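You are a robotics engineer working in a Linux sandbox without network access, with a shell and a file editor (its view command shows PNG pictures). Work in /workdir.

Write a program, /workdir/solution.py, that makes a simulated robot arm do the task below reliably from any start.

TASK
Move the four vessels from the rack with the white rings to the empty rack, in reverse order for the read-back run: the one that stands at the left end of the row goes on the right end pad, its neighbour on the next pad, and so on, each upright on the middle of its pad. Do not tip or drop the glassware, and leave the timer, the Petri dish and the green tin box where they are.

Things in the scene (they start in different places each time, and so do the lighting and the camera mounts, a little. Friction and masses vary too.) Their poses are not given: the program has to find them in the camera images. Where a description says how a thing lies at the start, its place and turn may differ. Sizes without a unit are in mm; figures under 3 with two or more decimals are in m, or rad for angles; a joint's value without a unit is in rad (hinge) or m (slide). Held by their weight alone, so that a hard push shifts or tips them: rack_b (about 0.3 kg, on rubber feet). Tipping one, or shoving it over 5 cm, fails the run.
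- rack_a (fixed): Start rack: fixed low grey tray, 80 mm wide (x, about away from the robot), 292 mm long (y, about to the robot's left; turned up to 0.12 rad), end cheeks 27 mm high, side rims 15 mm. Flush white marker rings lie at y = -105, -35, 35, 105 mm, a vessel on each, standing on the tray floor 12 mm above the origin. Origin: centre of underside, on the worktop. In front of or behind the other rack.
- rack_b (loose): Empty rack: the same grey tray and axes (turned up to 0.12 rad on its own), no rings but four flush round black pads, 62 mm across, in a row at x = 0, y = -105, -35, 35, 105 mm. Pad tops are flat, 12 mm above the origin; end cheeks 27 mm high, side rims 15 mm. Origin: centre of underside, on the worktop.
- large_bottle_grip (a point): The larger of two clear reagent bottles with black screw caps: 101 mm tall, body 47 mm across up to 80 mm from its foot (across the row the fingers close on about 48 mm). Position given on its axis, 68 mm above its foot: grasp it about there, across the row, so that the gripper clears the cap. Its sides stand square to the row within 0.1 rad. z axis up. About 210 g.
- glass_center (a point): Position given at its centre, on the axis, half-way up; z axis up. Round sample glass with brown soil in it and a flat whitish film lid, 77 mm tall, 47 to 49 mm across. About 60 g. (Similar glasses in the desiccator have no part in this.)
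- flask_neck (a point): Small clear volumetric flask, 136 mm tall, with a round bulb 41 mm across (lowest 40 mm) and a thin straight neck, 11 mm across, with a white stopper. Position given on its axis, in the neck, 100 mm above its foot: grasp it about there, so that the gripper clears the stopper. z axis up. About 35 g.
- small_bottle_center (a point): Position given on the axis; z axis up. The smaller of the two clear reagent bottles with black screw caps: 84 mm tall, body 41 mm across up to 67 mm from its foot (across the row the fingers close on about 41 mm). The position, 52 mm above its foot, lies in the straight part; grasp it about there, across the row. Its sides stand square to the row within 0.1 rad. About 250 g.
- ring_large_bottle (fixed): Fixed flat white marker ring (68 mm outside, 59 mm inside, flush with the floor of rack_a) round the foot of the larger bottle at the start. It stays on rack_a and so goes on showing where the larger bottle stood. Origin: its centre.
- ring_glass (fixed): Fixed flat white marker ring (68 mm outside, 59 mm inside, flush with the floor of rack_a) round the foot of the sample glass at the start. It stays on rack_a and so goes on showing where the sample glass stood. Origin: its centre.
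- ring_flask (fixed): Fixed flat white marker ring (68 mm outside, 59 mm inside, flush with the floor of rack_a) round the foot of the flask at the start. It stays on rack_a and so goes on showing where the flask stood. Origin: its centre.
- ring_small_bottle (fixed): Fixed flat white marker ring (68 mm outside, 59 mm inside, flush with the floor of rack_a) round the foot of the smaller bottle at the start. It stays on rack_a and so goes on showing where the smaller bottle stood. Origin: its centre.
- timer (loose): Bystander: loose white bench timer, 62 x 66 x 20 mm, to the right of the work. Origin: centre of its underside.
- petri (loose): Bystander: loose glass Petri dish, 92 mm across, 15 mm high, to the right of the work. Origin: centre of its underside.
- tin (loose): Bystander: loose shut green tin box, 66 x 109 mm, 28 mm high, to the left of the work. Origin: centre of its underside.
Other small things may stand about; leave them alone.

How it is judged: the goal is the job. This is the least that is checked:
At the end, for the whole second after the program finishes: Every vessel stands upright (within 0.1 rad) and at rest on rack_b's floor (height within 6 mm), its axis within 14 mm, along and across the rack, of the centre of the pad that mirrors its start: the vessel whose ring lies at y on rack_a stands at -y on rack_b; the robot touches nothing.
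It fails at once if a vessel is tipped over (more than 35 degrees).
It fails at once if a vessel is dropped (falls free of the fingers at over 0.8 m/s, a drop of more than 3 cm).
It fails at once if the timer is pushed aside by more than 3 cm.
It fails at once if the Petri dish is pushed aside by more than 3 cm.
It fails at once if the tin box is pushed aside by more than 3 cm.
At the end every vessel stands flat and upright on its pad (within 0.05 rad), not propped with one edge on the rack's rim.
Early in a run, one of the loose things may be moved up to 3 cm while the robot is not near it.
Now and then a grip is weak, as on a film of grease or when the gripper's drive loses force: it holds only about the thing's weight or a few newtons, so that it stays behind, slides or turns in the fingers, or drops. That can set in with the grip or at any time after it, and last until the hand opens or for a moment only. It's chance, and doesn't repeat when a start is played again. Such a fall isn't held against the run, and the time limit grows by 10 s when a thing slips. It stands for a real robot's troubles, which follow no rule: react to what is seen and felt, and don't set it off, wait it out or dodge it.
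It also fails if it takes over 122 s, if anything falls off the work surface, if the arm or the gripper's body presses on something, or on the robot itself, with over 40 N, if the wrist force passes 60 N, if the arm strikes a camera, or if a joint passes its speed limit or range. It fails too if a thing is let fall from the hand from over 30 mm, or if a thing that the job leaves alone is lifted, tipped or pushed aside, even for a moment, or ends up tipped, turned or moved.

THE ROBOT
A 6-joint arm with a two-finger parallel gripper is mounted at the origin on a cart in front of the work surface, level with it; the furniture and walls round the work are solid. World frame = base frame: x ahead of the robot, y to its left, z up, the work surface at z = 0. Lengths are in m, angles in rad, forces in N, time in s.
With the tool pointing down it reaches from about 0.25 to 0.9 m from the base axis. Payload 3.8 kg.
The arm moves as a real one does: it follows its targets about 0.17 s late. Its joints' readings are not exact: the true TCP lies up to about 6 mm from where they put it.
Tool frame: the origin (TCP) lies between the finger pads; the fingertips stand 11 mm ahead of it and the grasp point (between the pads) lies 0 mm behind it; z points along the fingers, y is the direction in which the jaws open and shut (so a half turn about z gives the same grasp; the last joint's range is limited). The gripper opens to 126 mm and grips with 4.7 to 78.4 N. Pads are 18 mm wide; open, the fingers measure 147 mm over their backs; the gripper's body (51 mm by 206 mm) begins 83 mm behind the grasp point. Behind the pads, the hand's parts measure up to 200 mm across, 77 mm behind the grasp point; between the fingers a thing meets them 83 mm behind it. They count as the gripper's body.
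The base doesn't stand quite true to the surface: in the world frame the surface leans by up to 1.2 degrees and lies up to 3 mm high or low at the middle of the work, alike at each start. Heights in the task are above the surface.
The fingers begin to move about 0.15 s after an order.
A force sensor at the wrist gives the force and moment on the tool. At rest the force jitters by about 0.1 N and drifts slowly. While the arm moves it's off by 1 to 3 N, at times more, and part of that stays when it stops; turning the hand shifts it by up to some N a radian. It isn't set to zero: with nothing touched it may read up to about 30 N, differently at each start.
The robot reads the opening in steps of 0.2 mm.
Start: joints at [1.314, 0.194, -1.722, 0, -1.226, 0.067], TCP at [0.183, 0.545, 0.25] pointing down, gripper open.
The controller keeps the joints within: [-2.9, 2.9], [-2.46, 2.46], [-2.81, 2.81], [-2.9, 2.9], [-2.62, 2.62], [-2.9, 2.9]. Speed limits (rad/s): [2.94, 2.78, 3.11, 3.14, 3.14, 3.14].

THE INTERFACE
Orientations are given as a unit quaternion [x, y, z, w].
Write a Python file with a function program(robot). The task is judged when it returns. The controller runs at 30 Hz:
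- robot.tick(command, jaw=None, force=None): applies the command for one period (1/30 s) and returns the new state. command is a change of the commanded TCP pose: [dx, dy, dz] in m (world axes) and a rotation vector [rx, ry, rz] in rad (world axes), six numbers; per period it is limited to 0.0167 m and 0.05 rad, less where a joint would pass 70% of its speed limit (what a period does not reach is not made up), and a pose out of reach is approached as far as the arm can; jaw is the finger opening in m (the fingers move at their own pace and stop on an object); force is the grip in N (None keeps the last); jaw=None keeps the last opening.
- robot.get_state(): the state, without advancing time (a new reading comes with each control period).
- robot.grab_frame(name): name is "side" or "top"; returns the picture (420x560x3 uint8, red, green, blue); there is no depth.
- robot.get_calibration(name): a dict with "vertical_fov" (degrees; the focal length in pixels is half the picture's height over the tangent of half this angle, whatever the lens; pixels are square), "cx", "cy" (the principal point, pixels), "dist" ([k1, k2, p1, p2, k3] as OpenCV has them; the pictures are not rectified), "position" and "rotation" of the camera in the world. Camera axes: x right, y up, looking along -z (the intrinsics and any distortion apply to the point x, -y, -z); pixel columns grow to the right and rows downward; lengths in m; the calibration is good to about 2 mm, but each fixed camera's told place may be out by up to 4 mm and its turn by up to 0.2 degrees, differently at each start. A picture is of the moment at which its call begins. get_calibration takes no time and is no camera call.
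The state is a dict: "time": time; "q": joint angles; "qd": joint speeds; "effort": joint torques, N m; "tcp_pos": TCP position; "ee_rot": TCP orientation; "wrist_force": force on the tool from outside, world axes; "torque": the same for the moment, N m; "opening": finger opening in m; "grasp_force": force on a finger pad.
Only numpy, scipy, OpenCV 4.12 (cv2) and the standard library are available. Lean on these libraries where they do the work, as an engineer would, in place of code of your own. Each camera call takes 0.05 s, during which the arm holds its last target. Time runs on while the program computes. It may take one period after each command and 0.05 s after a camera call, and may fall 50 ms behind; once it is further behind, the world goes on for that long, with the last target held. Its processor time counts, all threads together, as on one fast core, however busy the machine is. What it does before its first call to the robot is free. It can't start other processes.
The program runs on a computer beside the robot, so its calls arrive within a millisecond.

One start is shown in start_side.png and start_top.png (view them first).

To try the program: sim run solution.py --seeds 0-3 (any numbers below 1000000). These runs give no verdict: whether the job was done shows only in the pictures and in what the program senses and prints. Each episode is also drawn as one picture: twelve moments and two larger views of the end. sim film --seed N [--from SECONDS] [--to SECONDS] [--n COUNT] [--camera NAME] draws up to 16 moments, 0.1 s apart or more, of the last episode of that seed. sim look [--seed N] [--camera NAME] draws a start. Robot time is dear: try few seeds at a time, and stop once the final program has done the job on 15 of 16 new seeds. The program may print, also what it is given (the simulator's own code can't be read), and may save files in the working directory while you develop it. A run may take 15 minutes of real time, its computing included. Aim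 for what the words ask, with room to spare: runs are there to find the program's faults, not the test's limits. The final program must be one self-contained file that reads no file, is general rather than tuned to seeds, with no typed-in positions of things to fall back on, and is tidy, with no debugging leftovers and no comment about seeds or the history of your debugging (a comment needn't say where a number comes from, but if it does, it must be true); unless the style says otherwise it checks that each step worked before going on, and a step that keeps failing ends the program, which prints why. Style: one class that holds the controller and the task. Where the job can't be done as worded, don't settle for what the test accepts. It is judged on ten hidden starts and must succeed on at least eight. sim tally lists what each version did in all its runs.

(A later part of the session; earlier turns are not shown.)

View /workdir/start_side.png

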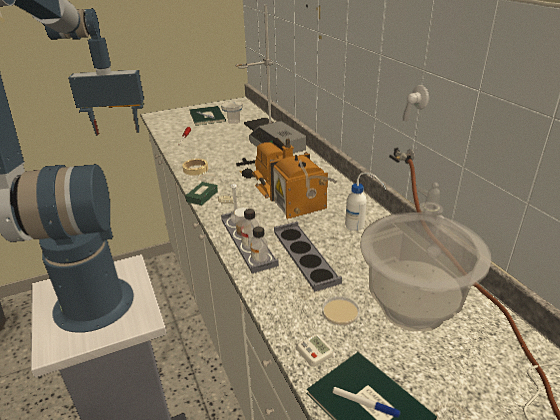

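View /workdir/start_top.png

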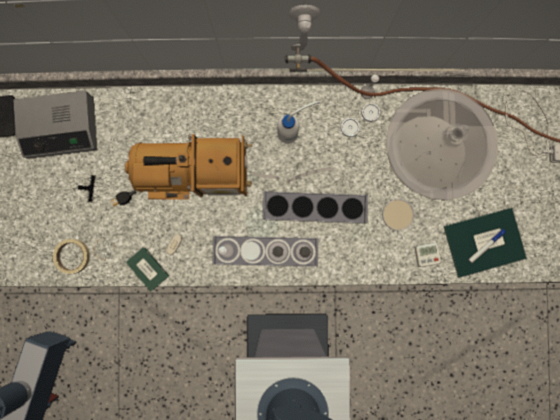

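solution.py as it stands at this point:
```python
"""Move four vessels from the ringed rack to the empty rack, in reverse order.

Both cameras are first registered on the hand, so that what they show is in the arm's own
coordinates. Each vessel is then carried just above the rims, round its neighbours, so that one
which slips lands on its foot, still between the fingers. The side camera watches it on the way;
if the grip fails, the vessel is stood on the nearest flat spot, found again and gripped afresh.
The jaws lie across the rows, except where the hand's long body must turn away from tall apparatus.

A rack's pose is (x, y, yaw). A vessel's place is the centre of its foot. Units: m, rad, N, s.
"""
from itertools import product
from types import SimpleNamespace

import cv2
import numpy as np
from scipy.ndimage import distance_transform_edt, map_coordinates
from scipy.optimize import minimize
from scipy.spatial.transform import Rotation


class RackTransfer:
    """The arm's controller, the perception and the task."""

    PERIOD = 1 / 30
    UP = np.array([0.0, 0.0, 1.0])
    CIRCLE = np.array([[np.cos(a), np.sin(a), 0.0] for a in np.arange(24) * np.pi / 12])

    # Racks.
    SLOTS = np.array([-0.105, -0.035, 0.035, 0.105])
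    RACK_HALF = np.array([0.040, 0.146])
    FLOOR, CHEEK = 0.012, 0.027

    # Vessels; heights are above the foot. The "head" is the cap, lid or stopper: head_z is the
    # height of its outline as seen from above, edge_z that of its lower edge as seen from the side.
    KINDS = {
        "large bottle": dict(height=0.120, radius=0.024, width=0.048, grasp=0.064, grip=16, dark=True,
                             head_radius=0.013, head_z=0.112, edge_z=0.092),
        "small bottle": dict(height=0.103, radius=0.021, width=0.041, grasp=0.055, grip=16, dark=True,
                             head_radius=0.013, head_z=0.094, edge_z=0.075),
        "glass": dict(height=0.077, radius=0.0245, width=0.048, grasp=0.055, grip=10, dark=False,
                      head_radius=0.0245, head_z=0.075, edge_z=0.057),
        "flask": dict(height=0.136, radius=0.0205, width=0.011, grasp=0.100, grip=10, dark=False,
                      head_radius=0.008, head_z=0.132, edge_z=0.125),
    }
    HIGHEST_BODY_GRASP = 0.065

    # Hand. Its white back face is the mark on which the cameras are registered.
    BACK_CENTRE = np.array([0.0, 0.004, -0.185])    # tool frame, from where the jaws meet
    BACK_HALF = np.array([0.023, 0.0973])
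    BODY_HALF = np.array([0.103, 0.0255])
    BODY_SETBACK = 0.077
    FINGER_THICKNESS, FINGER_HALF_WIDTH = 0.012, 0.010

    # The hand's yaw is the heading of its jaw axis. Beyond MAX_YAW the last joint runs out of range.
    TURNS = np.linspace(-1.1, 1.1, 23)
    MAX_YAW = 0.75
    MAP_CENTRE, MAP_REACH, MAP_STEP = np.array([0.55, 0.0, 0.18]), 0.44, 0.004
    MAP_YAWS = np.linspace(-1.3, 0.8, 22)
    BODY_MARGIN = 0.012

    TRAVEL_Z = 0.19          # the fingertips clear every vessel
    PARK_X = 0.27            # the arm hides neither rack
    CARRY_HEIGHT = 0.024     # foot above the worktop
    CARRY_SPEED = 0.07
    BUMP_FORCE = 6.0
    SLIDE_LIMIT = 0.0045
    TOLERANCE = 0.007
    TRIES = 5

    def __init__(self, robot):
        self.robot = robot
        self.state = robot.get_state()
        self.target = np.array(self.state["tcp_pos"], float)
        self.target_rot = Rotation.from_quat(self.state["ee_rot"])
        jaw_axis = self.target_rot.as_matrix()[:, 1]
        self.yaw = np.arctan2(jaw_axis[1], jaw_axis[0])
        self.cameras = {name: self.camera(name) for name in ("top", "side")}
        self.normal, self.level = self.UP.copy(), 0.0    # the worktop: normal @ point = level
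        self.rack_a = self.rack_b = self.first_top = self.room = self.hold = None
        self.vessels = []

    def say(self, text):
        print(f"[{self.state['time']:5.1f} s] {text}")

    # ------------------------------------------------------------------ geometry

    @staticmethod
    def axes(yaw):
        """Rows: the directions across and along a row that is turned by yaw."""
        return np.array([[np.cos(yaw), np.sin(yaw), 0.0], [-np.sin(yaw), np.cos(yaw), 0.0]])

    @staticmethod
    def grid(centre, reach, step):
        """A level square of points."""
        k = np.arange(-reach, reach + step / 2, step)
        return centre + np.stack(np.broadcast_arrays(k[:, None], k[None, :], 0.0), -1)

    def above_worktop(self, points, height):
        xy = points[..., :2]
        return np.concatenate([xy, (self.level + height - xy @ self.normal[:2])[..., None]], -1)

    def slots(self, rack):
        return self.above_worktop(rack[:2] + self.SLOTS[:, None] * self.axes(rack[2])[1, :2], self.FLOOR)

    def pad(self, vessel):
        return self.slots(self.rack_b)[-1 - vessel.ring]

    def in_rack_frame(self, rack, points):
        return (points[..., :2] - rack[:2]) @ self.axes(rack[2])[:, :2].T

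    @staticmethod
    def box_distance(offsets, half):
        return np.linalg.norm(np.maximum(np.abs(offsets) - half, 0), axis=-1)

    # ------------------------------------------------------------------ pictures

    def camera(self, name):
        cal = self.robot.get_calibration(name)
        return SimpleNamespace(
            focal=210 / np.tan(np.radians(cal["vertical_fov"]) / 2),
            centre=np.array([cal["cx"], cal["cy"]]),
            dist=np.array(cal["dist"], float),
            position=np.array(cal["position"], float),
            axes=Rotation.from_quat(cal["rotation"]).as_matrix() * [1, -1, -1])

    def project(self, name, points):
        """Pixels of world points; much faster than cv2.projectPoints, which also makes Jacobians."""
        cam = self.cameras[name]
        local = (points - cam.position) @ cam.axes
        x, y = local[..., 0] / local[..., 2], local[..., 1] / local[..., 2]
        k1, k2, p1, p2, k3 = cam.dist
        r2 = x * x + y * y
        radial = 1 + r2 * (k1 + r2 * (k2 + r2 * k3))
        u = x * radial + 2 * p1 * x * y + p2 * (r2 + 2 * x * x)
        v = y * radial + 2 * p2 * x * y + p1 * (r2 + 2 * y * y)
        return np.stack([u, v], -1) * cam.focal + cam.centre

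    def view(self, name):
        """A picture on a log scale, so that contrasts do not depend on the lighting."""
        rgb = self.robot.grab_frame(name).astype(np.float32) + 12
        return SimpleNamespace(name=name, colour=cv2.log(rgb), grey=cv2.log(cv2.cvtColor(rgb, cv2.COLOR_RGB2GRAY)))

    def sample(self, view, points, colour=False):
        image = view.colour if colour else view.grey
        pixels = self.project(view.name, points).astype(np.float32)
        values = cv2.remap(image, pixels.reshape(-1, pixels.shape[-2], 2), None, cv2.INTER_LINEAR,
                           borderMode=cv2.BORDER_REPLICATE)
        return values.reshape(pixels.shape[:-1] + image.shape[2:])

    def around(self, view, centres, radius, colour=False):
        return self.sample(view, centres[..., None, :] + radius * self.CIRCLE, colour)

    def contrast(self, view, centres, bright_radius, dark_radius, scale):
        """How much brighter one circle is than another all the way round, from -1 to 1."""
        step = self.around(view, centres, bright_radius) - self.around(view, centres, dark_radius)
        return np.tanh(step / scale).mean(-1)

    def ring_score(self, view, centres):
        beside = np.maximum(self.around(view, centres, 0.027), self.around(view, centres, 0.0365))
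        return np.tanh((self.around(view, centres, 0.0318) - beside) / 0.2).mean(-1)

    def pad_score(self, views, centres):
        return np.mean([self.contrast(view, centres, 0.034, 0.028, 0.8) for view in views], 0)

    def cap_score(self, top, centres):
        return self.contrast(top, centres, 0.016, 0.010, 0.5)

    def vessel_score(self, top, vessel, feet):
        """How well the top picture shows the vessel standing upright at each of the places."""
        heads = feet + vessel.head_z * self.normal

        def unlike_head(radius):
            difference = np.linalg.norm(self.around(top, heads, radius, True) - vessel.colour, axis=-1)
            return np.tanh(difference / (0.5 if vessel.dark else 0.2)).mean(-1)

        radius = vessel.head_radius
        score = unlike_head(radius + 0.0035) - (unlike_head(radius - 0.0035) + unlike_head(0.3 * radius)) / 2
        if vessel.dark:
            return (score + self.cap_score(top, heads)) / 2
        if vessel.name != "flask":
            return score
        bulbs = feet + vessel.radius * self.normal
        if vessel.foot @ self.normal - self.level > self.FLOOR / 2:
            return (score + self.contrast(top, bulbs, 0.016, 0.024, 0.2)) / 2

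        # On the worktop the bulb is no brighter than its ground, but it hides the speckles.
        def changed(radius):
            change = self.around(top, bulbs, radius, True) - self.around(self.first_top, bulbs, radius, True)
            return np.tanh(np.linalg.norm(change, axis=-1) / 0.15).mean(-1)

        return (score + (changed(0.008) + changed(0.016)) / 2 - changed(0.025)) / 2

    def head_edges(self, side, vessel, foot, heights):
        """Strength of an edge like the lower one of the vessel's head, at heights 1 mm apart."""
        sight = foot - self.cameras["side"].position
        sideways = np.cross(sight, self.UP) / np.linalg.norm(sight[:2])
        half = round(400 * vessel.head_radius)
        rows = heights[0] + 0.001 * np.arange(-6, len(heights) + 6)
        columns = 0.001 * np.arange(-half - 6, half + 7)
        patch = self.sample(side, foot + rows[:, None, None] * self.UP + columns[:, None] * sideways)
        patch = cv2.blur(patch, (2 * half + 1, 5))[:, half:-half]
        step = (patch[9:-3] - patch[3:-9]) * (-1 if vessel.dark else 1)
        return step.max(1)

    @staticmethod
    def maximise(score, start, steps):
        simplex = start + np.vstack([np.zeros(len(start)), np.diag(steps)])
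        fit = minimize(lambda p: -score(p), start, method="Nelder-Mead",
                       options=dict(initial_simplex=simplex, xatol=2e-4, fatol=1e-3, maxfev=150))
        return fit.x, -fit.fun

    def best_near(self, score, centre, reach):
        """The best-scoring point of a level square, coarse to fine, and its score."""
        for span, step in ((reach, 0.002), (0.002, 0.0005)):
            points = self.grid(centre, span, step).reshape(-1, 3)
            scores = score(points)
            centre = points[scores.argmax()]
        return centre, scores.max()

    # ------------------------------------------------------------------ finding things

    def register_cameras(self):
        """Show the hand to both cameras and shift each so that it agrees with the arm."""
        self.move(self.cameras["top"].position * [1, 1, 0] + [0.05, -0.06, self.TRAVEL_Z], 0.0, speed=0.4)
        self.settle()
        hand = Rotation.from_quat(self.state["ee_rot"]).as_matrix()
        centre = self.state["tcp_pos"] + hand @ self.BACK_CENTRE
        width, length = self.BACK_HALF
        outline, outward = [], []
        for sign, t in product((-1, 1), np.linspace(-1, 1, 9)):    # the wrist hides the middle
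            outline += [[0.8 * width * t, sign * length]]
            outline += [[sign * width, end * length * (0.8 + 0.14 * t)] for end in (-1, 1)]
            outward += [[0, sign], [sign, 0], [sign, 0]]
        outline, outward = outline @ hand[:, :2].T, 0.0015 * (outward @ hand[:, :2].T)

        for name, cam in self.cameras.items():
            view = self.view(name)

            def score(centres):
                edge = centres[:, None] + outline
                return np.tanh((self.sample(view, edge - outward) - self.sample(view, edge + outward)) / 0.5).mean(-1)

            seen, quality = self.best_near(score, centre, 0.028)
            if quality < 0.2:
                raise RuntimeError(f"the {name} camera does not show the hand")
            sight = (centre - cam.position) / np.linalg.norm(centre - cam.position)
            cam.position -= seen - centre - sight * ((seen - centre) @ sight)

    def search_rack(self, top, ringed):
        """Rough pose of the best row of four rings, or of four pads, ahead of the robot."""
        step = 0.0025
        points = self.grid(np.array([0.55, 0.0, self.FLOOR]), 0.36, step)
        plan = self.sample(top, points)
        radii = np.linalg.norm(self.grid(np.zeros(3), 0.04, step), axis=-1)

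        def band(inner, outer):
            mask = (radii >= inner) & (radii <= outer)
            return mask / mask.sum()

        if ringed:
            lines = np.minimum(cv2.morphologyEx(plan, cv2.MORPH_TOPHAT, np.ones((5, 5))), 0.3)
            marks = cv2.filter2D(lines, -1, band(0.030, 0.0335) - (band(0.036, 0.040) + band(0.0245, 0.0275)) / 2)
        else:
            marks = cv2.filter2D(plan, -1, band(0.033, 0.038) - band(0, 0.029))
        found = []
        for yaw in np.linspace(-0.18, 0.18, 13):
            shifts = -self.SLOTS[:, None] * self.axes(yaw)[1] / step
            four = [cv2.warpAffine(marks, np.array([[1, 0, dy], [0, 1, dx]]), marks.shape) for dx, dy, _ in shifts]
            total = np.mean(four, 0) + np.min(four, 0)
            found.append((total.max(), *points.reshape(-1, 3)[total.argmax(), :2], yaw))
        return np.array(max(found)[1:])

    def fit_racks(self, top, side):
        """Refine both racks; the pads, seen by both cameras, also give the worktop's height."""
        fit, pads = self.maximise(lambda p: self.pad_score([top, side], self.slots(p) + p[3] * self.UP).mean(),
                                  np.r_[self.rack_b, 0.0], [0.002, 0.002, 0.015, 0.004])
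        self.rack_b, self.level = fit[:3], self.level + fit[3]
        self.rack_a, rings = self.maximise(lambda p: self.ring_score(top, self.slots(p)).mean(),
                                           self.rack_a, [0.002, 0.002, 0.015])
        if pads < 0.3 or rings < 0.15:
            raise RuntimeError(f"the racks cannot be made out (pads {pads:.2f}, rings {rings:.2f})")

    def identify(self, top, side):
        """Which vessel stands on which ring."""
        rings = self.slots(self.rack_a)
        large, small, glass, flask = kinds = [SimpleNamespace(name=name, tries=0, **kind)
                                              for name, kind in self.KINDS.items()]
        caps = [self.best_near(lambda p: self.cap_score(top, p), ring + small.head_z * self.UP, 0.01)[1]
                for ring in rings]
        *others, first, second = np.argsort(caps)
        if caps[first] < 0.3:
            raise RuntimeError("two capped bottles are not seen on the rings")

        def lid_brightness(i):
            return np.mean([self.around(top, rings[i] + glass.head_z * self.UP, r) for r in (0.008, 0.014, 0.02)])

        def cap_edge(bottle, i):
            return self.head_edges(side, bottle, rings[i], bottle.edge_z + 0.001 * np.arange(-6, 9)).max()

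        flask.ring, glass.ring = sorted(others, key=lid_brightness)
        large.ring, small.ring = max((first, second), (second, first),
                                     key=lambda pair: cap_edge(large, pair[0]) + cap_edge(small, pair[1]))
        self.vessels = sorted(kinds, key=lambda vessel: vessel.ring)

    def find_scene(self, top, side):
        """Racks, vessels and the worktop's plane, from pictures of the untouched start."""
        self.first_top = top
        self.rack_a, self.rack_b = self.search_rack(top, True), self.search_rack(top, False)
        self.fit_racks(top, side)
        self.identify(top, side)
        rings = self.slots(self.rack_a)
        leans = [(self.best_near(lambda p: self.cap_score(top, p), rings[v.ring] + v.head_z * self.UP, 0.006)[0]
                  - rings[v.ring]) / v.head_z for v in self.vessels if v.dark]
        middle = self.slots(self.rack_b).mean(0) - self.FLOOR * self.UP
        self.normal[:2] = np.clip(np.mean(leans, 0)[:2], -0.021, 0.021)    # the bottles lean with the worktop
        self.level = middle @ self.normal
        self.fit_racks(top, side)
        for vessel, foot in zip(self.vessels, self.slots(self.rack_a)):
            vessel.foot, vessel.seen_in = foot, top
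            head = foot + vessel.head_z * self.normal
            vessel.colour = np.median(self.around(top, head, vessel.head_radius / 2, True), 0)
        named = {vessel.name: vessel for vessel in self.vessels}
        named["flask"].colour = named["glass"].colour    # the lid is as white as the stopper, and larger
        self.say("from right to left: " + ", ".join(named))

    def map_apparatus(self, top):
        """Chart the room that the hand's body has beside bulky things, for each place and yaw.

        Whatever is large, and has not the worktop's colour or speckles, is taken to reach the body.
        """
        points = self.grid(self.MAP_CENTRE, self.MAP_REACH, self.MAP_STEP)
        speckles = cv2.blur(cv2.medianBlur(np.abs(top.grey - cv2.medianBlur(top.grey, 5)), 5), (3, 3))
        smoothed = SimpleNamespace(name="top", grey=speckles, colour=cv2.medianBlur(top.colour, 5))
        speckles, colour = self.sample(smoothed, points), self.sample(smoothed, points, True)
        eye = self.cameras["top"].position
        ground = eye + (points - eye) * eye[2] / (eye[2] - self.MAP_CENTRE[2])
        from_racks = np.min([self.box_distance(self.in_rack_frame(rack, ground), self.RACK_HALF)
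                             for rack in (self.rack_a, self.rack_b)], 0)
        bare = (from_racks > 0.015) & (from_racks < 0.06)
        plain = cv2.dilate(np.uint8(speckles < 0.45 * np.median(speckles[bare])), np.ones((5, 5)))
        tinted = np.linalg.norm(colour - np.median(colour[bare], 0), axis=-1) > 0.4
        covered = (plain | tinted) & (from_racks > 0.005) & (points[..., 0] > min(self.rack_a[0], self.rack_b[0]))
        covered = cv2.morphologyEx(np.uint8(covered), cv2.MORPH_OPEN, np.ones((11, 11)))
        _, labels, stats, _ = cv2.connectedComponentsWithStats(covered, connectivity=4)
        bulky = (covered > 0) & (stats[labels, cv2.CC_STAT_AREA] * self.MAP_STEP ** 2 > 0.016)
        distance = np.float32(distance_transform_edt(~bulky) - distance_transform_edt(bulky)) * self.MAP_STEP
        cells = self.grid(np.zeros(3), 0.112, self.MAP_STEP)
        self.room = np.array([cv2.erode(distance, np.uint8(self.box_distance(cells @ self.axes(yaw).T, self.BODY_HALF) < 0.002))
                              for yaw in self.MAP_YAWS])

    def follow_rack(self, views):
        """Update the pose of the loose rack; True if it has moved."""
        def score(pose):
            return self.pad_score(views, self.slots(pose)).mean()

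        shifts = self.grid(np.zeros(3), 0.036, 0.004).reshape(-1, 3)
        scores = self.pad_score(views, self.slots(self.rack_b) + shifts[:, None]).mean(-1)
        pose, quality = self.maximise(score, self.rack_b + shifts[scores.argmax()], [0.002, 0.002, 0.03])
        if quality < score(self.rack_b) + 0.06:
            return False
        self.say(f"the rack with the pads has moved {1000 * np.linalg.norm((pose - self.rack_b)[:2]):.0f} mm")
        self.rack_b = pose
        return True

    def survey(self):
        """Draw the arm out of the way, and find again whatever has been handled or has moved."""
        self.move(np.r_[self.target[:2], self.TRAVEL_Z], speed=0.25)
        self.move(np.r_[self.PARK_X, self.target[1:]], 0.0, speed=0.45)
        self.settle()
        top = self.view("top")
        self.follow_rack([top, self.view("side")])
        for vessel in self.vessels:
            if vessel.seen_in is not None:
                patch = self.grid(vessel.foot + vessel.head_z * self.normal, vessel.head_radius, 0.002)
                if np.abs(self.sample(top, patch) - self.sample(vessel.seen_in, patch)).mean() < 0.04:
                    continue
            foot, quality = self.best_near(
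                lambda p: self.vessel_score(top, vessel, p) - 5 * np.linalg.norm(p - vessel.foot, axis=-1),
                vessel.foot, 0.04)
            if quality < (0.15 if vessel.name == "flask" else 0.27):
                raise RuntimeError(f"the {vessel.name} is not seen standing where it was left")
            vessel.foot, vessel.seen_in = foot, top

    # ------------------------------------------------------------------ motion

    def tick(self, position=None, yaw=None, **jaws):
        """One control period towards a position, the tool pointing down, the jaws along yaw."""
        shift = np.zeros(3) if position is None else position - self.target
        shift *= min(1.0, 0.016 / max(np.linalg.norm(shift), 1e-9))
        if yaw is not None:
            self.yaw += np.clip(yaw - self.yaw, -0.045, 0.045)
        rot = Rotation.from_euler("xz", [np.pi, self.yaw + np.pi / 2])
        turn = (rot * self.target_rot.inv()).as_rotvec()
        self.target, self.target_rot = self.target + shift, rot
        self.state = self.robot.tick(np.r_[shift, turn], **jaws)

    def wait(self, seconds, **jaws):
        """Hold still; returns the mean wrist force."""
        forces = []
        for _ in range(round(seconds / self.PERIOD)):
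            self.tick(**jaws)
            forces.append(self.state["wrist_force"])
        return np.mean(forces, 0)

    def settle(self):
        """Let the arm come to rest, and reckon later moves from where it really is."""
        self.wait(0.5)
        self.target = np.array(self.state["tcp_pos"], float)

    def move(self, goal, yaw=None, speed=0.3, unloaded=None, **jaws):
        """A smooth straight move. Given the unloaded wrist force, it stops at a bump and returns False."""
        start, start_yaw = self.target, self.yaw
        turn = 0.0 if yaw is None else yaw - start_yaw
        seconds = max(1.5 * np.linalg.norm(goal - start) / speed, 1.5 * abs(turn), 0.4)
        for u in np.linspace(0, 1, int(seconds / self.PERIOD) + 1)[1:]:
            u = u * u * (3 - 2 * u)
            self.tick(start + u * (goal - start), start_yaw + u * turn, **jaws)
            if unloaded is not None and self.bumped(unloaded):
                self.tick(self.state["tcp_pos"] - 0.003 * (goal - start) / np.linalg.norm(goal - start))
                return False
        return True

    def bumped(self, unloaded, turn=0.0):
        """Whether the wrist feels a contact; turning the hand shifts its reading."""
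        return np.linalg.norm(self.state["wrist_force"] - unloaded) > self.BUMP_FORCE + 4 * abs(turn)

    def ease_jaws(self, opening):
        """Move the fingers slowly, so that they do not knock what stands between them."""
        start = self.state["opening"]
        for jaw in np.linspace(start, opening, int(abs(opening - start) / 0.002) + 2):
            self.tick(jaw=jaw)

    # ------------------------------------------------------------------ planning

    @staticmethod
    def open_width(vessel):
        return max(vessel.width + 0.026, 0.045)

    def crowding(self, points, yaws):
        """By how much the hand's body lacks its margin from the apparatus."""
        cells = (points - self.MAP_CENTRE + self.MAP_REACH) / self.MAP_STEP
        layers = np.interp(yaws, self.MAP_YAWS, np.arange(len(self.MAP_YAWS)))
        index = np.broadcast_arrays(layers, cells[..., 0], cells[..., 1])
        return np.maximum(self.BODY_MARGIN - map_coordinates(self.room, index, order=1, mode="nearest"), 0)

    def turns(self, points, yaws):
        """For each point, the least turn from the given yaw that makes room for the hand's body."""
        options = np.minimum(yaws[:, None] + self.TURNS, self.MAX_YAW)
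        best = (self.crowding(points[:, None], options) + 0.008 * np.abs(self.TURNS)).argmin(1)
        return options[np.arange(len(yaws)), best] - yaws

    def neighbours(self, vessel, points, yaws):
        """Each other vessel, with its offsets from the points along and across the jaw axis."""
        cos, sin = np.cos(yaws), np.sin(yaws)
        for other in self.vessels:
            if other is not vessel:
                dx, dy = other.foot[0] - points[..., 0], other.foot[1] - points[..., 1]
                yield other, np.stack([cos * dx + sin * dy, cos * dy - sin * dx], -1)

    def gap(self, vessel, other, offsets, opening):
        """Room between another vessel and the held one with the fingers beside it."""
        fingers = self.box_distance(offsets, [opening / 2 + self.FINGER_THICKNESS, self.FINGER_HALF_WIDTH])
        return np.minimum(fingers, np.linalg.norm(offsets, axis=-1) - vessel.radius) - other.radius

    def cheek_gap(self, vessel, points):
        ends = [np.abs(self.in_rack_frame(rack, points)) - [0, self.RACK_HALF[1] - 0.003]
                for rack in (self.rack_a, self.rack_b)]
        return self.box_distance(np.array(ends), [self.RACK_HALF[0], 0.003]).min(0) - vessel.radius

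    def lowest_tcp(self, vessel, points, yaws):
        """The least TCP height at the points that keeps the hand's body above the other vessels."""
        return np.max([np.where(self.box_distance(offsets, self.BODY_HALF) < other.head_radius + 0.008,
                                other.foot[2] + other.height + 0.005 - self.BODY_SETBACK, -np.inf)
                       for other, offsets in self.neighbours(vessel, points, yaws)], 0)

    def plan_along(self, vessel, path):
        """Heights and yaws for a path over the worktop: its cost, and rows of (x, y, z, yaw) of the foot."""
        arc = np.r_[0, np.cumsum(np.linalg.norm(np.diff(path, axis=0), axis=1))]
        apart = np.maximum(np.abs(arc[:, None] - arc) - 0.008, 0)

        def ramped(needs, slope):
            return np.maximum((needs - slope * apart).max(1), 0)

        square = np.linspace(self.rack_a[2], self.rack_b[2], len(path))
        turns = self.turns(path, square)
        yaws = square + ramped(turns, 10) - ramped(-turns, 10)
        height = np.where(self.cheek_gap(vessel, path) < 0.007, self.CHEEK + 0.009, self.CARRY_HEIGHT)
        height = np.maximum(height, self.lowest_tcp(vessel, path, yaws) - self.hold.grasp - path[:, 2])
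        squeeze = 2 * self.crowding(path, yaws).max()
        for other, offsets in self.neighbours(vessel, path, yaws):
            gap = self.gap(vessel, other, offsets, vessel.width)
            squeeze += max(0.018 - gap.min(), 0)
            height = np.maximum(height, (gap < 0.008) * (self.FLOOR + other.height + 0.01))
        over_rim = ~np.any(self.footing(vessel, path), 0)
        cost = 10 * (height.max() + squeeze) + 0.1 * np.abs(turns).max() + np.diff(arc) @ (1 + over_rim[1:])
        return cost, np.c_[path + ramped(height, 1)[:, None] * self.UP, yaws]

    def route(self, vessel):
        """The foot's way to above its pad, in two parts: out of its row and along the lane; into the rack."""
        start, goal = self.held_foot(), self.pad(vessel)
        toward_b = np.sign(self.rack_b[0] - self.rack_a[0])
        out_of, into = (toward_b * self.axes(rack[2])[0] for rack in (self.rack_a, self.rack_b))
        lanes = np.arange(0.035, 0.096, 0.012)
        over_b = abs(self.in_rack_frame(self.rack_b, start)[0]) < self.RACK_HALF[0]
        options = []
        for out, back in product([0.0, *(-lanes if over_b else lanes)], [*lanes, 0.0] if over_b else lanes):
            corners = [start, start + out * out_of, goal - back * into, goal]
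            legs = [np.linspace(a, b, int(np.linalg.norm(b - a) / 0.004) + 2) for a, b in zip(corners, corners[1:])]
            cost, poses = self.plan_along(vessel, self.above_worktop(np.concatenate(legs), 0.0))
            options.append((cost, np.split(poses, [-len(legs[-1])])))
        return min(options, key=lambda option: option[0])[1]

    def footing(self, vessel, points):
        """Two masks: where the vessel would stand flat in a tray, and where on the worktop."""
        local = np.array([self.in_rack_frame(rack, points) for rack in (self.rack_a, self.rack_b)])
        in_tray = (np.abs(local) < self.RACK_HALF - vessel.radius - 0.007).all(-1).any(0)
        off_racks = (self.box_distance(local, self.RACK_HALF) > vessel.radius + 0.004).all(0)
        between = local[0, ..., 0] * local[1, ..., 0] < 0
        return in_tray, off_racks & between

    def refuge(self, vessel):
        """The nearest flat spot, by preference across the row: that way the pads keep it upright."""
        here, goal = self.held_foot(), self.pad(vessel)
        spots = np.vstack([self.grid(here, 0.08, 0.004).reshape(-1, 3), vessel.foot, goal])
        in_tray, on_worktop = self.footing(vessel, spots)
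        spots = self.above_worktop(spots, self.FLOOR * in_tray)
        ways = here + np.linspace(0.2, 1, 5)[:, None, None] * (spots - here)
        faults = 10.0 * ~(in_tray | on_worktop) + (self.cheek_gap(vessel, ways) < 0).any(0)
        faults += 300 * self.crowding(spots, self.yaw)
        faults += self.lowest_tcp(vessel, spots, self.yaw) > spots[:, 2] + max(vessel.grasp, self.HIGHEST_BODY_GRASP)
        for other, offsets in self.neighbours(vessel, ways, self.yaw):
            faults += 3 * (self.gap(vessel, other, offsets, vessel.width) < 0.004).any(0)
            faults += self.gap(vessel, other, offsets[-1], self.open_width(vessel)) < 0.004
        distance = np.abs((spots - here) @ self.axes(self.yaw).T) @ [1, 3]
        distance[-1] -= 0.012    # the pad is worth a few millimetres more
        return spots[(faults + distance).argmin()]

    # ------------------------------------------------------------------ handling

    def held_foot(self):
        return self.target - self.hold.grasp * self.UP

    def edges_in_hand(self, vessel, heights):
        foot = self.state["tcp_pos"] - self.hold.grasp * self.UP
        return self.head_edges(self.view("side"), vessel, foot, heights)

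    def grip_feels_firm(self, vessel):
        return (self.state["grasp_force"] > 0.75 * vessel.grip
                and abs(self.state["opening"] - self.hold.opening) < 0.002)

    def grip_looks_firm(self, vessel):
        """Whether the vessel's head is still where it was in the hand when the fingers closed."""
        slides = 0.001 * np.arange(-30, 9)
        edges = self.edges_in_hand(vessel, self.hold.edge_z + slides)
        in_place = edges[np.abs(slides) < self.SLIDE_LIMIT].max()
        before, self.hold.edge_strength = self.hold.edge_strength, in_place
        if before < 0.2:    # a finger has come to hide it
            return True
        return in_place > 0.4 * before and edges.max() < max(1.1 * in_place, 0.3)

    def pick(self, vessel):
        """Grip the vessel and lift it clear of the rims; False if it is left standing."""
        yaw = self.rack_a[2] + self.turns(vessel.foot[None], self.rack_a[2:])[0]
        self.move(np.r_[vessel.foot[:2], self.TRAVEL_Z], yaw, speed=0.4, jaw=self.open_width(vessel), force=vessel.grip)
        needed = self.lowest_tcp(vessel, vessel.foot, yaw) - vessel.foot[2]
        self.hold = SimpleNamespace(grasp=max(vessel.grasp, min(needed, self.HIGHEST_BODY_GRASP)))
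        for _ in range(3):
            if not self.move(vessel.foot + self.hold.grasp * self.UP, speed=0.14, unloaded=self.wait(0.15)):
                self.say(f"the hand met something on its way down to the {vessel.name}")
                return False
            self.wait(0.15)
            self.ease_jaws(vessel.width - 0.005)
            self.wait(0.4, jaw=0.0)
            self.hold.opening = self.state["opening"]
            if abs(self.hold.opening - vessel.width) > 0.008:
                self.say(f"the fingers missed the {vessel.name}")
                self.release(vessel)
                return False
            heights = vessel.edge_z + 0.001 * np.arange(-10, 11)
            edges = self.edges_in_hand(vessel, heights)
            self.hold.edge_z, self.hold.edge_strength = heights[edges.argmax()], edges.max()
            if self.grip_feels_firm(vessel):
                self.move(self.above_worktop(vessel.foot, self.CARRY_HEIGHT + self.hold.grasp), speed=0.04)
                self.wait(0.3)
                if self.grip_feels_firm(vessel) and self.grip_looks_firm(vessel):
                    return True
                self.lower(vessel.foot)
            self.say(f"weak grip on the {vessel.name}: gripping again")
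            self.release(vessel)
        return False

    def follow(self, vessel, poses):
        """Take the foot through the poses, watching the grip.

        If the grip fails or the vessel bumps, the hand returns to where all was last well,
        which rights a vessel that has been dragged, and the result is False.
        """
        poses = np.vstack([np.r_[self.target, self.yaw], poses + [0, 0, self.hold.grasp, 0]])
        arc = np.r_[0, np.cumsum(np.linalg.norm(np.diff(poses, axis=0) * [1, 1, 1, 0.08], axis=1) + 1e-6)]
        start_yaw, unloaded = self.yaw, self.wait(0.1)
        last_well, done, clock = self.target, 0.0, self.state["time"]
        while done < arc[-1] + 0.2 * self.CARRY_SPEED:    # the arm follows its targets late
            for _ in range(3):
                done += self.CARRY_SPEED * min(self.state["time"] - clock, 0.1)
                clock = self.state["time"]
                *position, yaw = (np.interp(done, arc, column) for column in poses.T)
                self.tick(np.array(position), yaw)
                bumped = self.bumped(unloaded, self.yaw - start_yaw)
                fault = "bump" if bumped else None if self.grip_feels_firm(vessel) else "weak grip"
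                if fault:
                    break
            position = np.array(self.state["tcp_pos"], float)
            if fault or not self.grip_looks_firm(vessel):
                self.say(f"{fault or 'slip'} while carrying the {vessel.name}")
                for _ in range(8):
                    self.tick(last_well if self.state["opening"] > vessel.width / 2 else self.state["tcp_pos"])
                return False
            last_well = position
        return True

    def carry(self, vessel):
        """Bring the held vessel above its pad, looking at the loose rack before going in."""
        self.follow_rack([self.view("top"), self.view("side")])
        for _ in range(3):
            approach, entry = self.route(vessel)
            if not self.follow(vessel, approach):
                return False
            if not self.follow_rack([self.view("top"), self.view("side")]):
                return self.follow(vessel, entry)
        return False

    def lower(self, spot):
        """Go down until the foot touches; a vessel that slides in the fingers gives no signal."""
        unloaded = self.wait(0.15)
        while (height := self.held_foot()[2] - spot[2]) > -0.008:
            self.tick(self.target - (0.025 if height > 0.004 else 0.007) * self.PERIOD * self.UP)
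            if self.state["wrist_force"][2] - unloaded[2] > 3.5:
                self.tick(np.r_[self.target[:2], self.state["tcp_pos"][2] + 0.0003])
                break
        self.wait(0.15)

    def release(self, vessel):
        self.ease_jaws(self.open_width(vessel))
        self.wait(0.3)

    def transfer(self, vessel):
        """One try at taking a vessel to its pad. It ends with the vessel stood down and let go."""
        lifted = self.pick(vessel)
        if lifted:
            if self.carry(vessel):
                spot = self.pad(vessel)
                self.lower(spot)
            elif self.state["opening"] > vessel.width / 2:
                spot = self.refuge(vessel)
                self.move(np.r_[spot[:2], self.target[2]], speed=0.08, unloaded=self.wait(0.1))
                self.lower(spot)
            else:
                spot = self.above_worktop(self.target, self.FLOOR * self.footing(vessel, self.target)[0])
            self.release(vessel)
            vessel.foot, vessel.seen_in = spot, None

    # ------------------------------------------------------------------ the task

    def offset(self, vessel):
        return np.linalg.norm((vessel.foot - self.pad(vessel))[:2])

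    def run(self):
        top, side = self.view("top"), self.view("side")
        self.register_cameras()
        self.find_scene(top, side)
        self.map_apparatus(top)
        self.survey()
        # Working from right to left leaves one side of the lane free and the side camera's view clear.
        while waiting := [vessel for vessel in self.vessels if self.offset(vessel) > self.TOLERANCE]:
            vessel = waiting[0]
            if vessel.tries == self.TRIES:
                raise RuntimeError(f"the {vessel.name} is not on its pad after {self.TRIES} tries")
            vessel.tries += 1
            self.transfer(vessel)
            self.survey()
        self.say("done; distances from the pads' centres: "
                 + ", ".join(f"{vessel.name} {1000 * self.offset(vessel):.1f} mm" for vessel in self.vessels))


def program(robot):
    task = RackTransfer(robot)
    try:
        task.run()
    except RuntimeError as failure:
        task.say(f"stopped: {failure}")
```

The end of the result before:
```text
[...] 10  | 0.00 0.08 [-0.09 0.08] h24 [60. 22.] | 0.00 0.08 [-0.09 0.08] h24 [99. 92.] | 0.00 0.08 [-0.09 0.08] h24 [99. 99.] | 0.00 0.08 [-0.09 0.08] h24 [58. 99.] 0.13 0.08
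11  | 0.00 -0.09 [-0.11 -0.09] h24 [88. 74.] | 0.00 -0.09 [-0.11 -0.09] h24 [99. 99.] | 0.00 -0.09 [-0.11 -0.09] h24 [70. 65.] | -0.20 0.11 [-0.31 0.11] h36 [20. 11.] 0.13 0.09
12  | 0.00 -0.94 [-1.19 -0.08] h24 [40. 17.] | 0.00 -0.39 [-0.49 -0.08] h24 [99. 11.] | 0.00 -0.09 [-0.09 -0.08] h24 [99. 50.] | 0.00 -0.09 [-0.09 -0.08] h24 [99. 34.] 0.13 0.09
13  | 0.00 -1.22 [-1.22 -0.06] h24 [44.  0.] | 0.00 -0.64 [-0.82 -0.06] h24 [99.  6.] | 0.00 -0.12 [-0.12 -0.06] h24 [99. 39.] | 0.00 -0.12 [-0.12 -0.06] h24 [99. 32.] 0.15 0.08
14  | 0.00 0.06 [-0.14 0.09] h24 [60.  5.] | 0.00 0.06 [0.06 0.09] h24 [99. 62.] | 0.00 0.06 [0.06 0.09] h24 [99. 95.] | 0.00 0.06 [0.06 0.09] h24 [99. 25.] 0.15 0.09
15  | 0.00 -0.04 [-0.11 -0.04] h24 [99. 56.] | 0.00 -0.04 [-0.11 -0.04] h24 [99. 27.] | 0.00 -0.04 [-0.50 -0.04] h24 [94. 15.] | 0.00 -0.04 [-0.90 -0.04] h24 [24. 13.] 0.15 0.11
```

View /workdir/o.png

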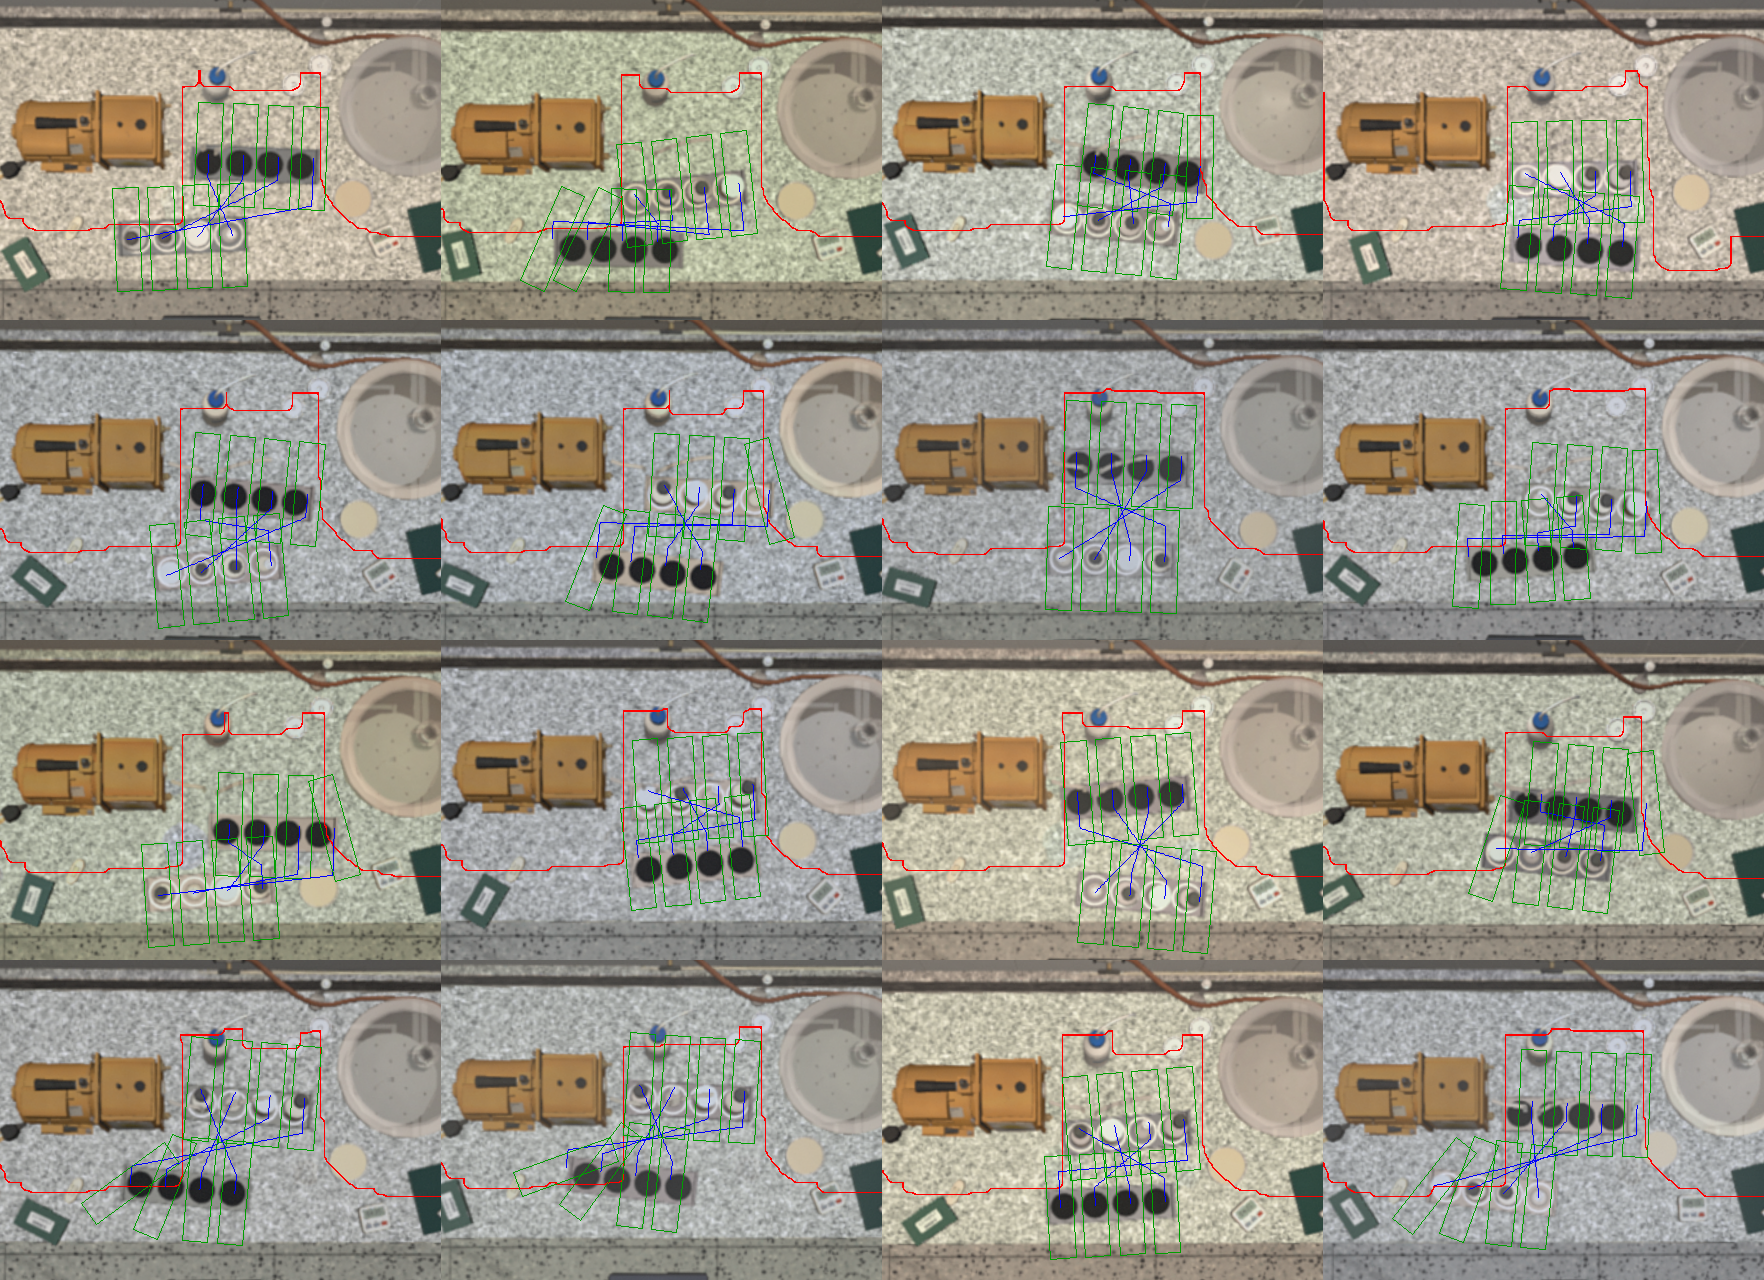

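```bash
cd /workdir; cat > ed.py <<'E'
s=open('solution.py').read()
def rep(a,b,n=1):
    global s
    assert s.count(a)==n,(a,s.count(a));s=s.replace(a,b)
def cut(a,b,new):
    global s
    i=s.index(a);j=s.index(b,i);s=s[:i]+new+s[j:]
def done(): open('solution.py','w').write(s)
E
python3 - <<'E'
from ed import *
cut('        plain = cv2.dilate','        distance = np.float32','''        plain = speckles < 0.45 * np.median(speckles[bare])
        tinted = np.linalg.norm(colour - np.median(colour[bare], 0), axis=-1) > 0.4
        covered = cv2.morphologyEx(np.uint8(plain | tinted), cv2.MORPH_CLOSE, np.ones((3, 3)))
        covered = np.uint8(binary_fill_holes(covered & (from_racks > 0.005)))
        covered[points[..., 0] < min(self.rack_a[0], self.rack_b[0])] = 0
        round_parts, square_parts = (cv2.morphologyEx(covered, cv2.MORPH_OPEN, cv2.getStructuringElement(shape, (25, 25)))
                                     for shape in (cv2.MORPH_ELLIPSE, cv2.MORPH_RECT))
        bulky = cv2.dilate(round_parts | square_parts, np.ones((3, 3))) > 0
''')
rep("import distance_transform_edt","import binary_fill_holes, distance_transform_edt")
rep("BODY_MARGIN = 0.012","BODY_MARGIN = 0.014")
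cut('        lanes = np.arange(0.035','            corners = [start','''        lanes = np.array([0.0, 0.018, 0.035, 0.047, 0.059, 0.071, 0.083, 0.095])
        over_b = abs(self.in_rack_frame(self.rack_b, start)[0]) < self.RACK_HALF[0]
        options = []
        for out, back in product(-lanes if over_b else lanes, lanes):
''')
rep('''            options.append((cost, np.split''','''            if not over_b:    # by preference, the last look at the rack is taken from outside it
                cost += 5 * max(0.047 - back, 0)
            options.append((cost, np.split''')
done()
E
python3 t9.py
```

View /workdir/o.png

```text
0  | 0.00 -0.04 [-0.04 0.04] h24 [99. 55.] | 0.00 -0.04 [-0.04 0.04] h24 [99. 48.] | 0.00 -0.04 [-0.04 0.04] h24 [94. 19.] | 0.00 -0.04 [-0.04 0.04] h36 [24. 23.] 0.15 0.12
1  | 0.00 -0.02 [-0.02 0.11] h36 [75. 35.] | 0.00 -0.02 [-0.02 0.11] h36 [99. 39.] | 0.00 -0.02 [-0.02 0.11] h36 [99. 26.] | 0.00 -0.02 [-0.02 0.11] h24 [99. 16.] 0.11 0.13
2  | 0.00 -0.11 [-0.11 -0.10] h24 [82. 64.] | 0.00 -0.11 [-0.11 -0.10] h24 [99. 99.] | 0.00 -0.11 [-0.11 -0.10] h24 [79. 83.] | 0.00 -0.01 [-0.11 -0.01] h36 [19. 13.] 0.11 0.10
3  | 0.00 -0.08 [-0.08 0.02] h24 [44. 39.] | 0.00 -0.08 [-0.08 0.02] h24 [99. 99.] | 0.00 -0.08 [-0.08 0.02] h24 [99. 99.] | 0.00 -0.08 [-0.08 0.02] h24 [86. 42.] 0.11 0.09
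4  | 0.00 -0.09 [-0.09 0.09] h24 [99. 42.] | 0.00 -0.09 [-0.09 0.09] h24 [99. 99.] | 0.00 -0.09 [-0.09 0.09] h24 [99. 76.] | 0.00 -0.09 [-0.09 0.09] h24 [34. 57.] 0.10 0.11
5  | 0.20 -0.45 [-0.90 0.15] h24 [16. 20.] | 0.00 -0.11 [-0.11 -0.05] h24 [65. 35.] | 0.00 -0.11 [-0.11 -0.05] h24 [99. 99.] | 0.00 -0.11 [-0.11 -0.05] h24 [99. 86.] 0.12 0.09
6  | 0.00 -0.04 [-0.04 -0.03] h24 [99. 26.] | 0.00 -0.04 [-0.04 -0.03] h24 [99. 96.] | 0.00 -0.04 [-0.04 -0.03] h24 [99. 80.] | 0.00 -0.04 [-0.04 -0.03] h24 [53. 32.] 0.12 0.10
7  | 0.10 0.08 [-0.05 0.08] h36 [18. 28.] | 0.00 0.08 [-0.06 0.08] h36 [75. 31.] | 0.00 0.08 [-0.06 0.08] h24 [99. 63.] | 0.00 0.08 [-0.06 0.08] h24 [99. 78.] 0.12 0.09
8  | 0.00 -0.03 [-0.03 0.07] h24 [99. 97.] | 0.00 -0.03 [-0.03 0.07] h24 [99. 99.] | 0.00 -0.03 [-0.03 0.07] h36 [62. 74.] | 0.00 0.17 [-0.02 0.17] h36 [14. 69.] 0.11 0.19
9  | 0.00 0.11 [0.06 0.11] h36 [36. 19.] | 0.00 0.11 [0.06 0.11] h24 [99. 89.] | 0.00 0.11 [0.06 0.11] h24 [99. 99.] | 0.00 0.11 [0.06 0.11] h24 [71. 47.] 0.14 0.16
10  | 0.00 0.08 [-0.09 0.08] h24 [60. 22.] | 0.00 0.08 [-0.09 0.08] h24 [99. 92.] | 0.00 0.08 [-0.09 0.08] h24 [99. 99.] | 0.00 0.08 [-0.09 0.08] h24 [58. 99.] 0.15 0.17
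11  | 0.00 -0.09 [-0.11 -0.09] h24 [84. 74.] | 0.00 -0.09 [-0.11 -0.09] h24 [99. 99.] | 0.00 -0.09 [-0.11 -0.09] h24 [70. 65.] | -0.40 0.11 [-0.51 0.11] h36 [20. 26.] 0.16 0.12
12  | 0.00 -1.02 [-1.19 -0.08] h24 [40. 21.] | 0.00 -0.45 [-0.69 -0.08] h24 [99. 20.] | 0.00 -0.09 [-0.09 -0.08] h24 [99. 50.] | 0.00 -0.09 [-0.09 -0.08] h24 [99. 34.] 0.11 0.09
13  | 0.00 -1.22 [-1.22 -0.06] h24 [44. 16.] | 0.00 -0.75 [-1.01 -0.06] h24 [99. 14.] | 0.00 -0.12 [-0.12 -0.06] h24 [99. 39.] | 0.00 -0.12 [-0.12 -0.06] h24 [99. 32.] 0.11 0.09
14  | 0.00 0.06 [-0.24 0.09] h24 [60. 11.] | 0.00 0.06 [0.06 0.09] h24 [99. 56.] | 0.00 0.06 [0.06 0.09] h24 [99. 95.] | 0.00 0.06 [0.06 0.09] h24 [99. 25.] 0.12 0.11
15  | 0.00 -0.04 [-0.11 -0.04] h24 [99. 56.] | 0.00 -0.04 [-0.11 -0.04] h24 [99. 28.] | 0.00 -0.04 [-0.61 -0.04] h24 [94. 20.] | -0.60 -0.04 [-0.90 -0.04] h24 [24. 23.] 0.11 0.12
```

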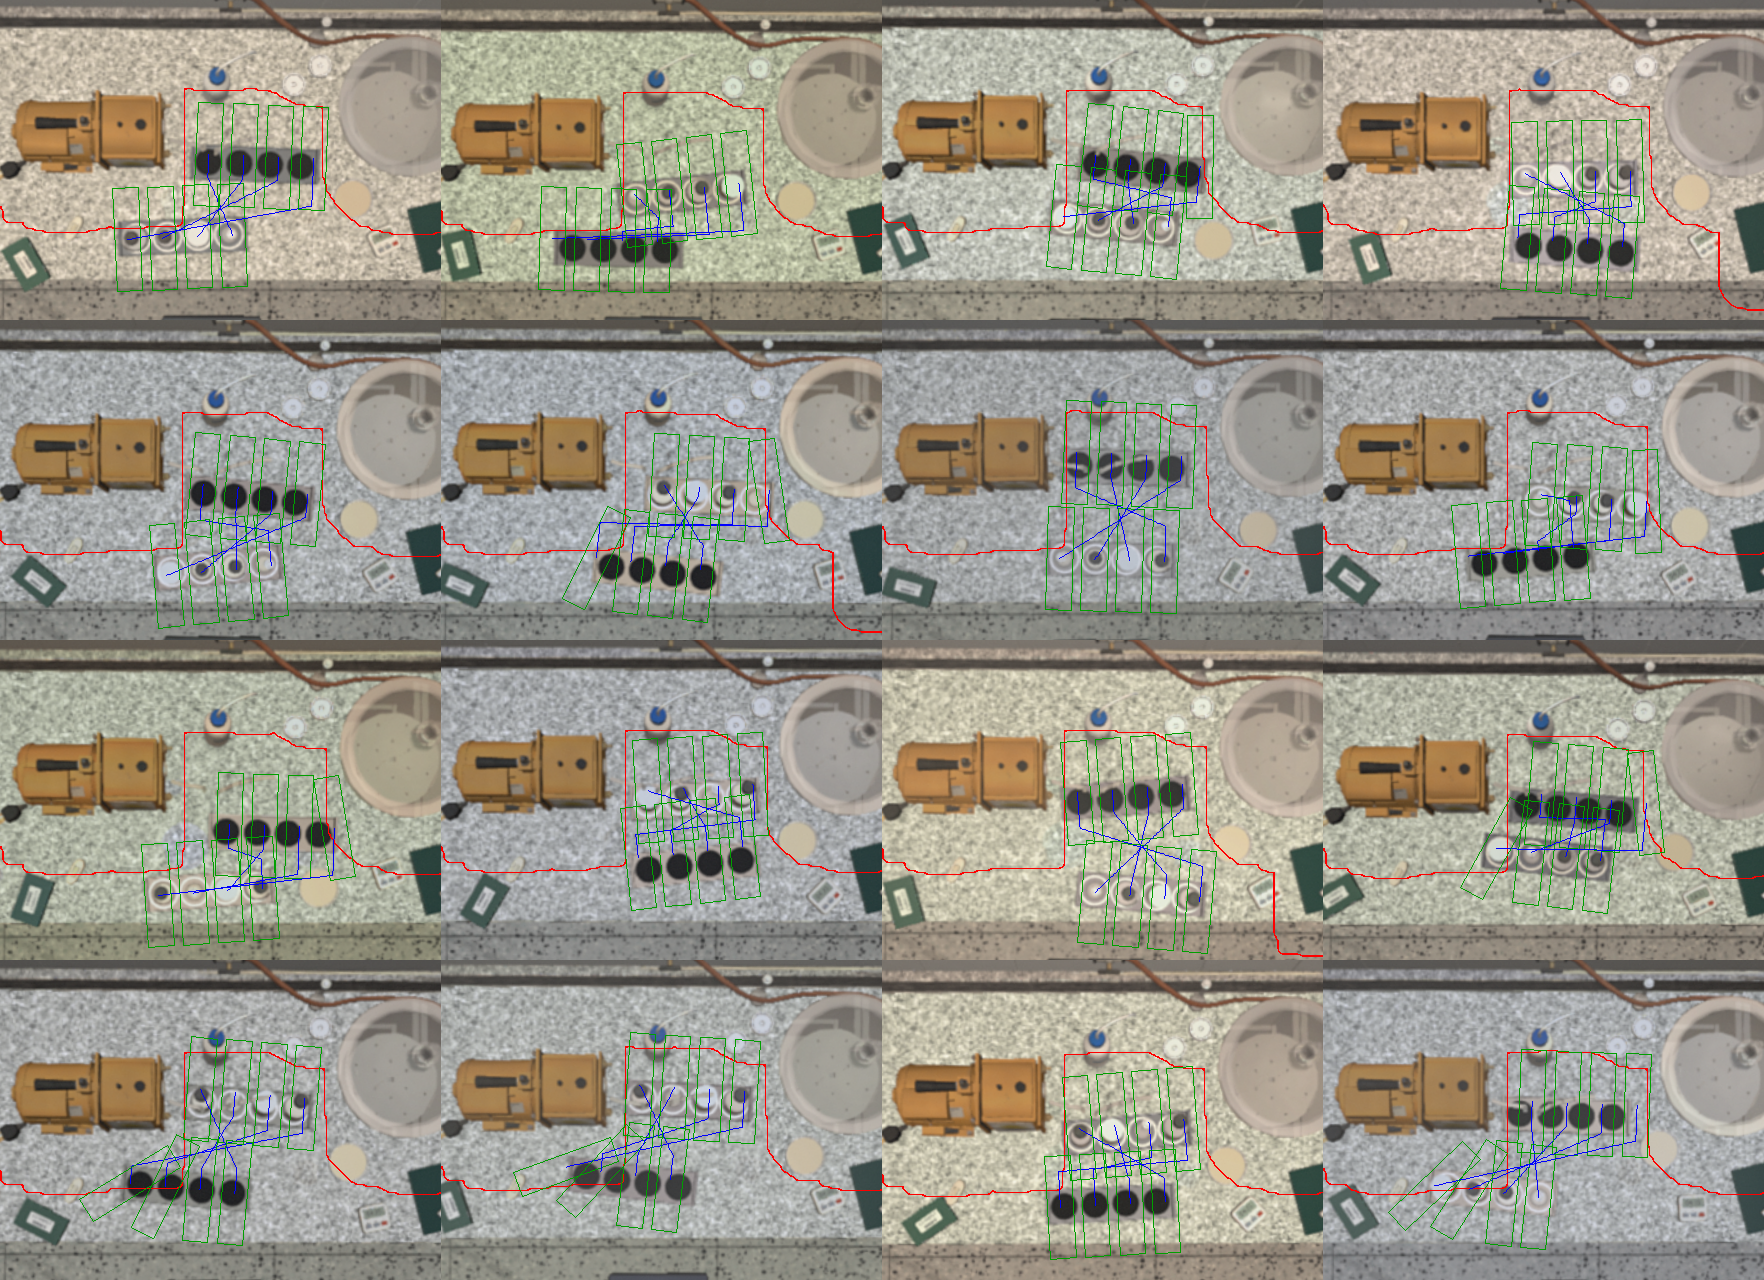

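```bash
cd /workdir; cat > h5.py <<'E'
def program(robot):
    t=RackTransfer(robot)
    t.move(np.array([.64,.007,.19]),0.,jaw=.02);t.move(np.array([.64,.007,.068]),speed=.15);t.settle();f=t.wait(.2)
    while t.target[0]<.72:
        t.tick(t.target+[.0005,0,0])
        d=t.state['wrist_force']-f
        if np.linalg.norm(d)>2.5: break
    print(t.state['tcp_pos'],d);t.move(t.target-[.02,0,0])
E
cat solution.py h5.py > dev.py; sim run dev.py --seeds 8
```

```text
seed 8: ran (10.27 s)
  peaks (forces smoothed over 0.04 s; joint_speed as a share of its limit): {'wrist_N': 9.61, 'joint_speed': 0.24}
  printed:
    [0.68464397 0.00757807 0.06912002] [-4.38499674  0.10436749  1.18571943]
seed 8 drawn, picture: /workdir/pics/film_39_8.png
1 run
```

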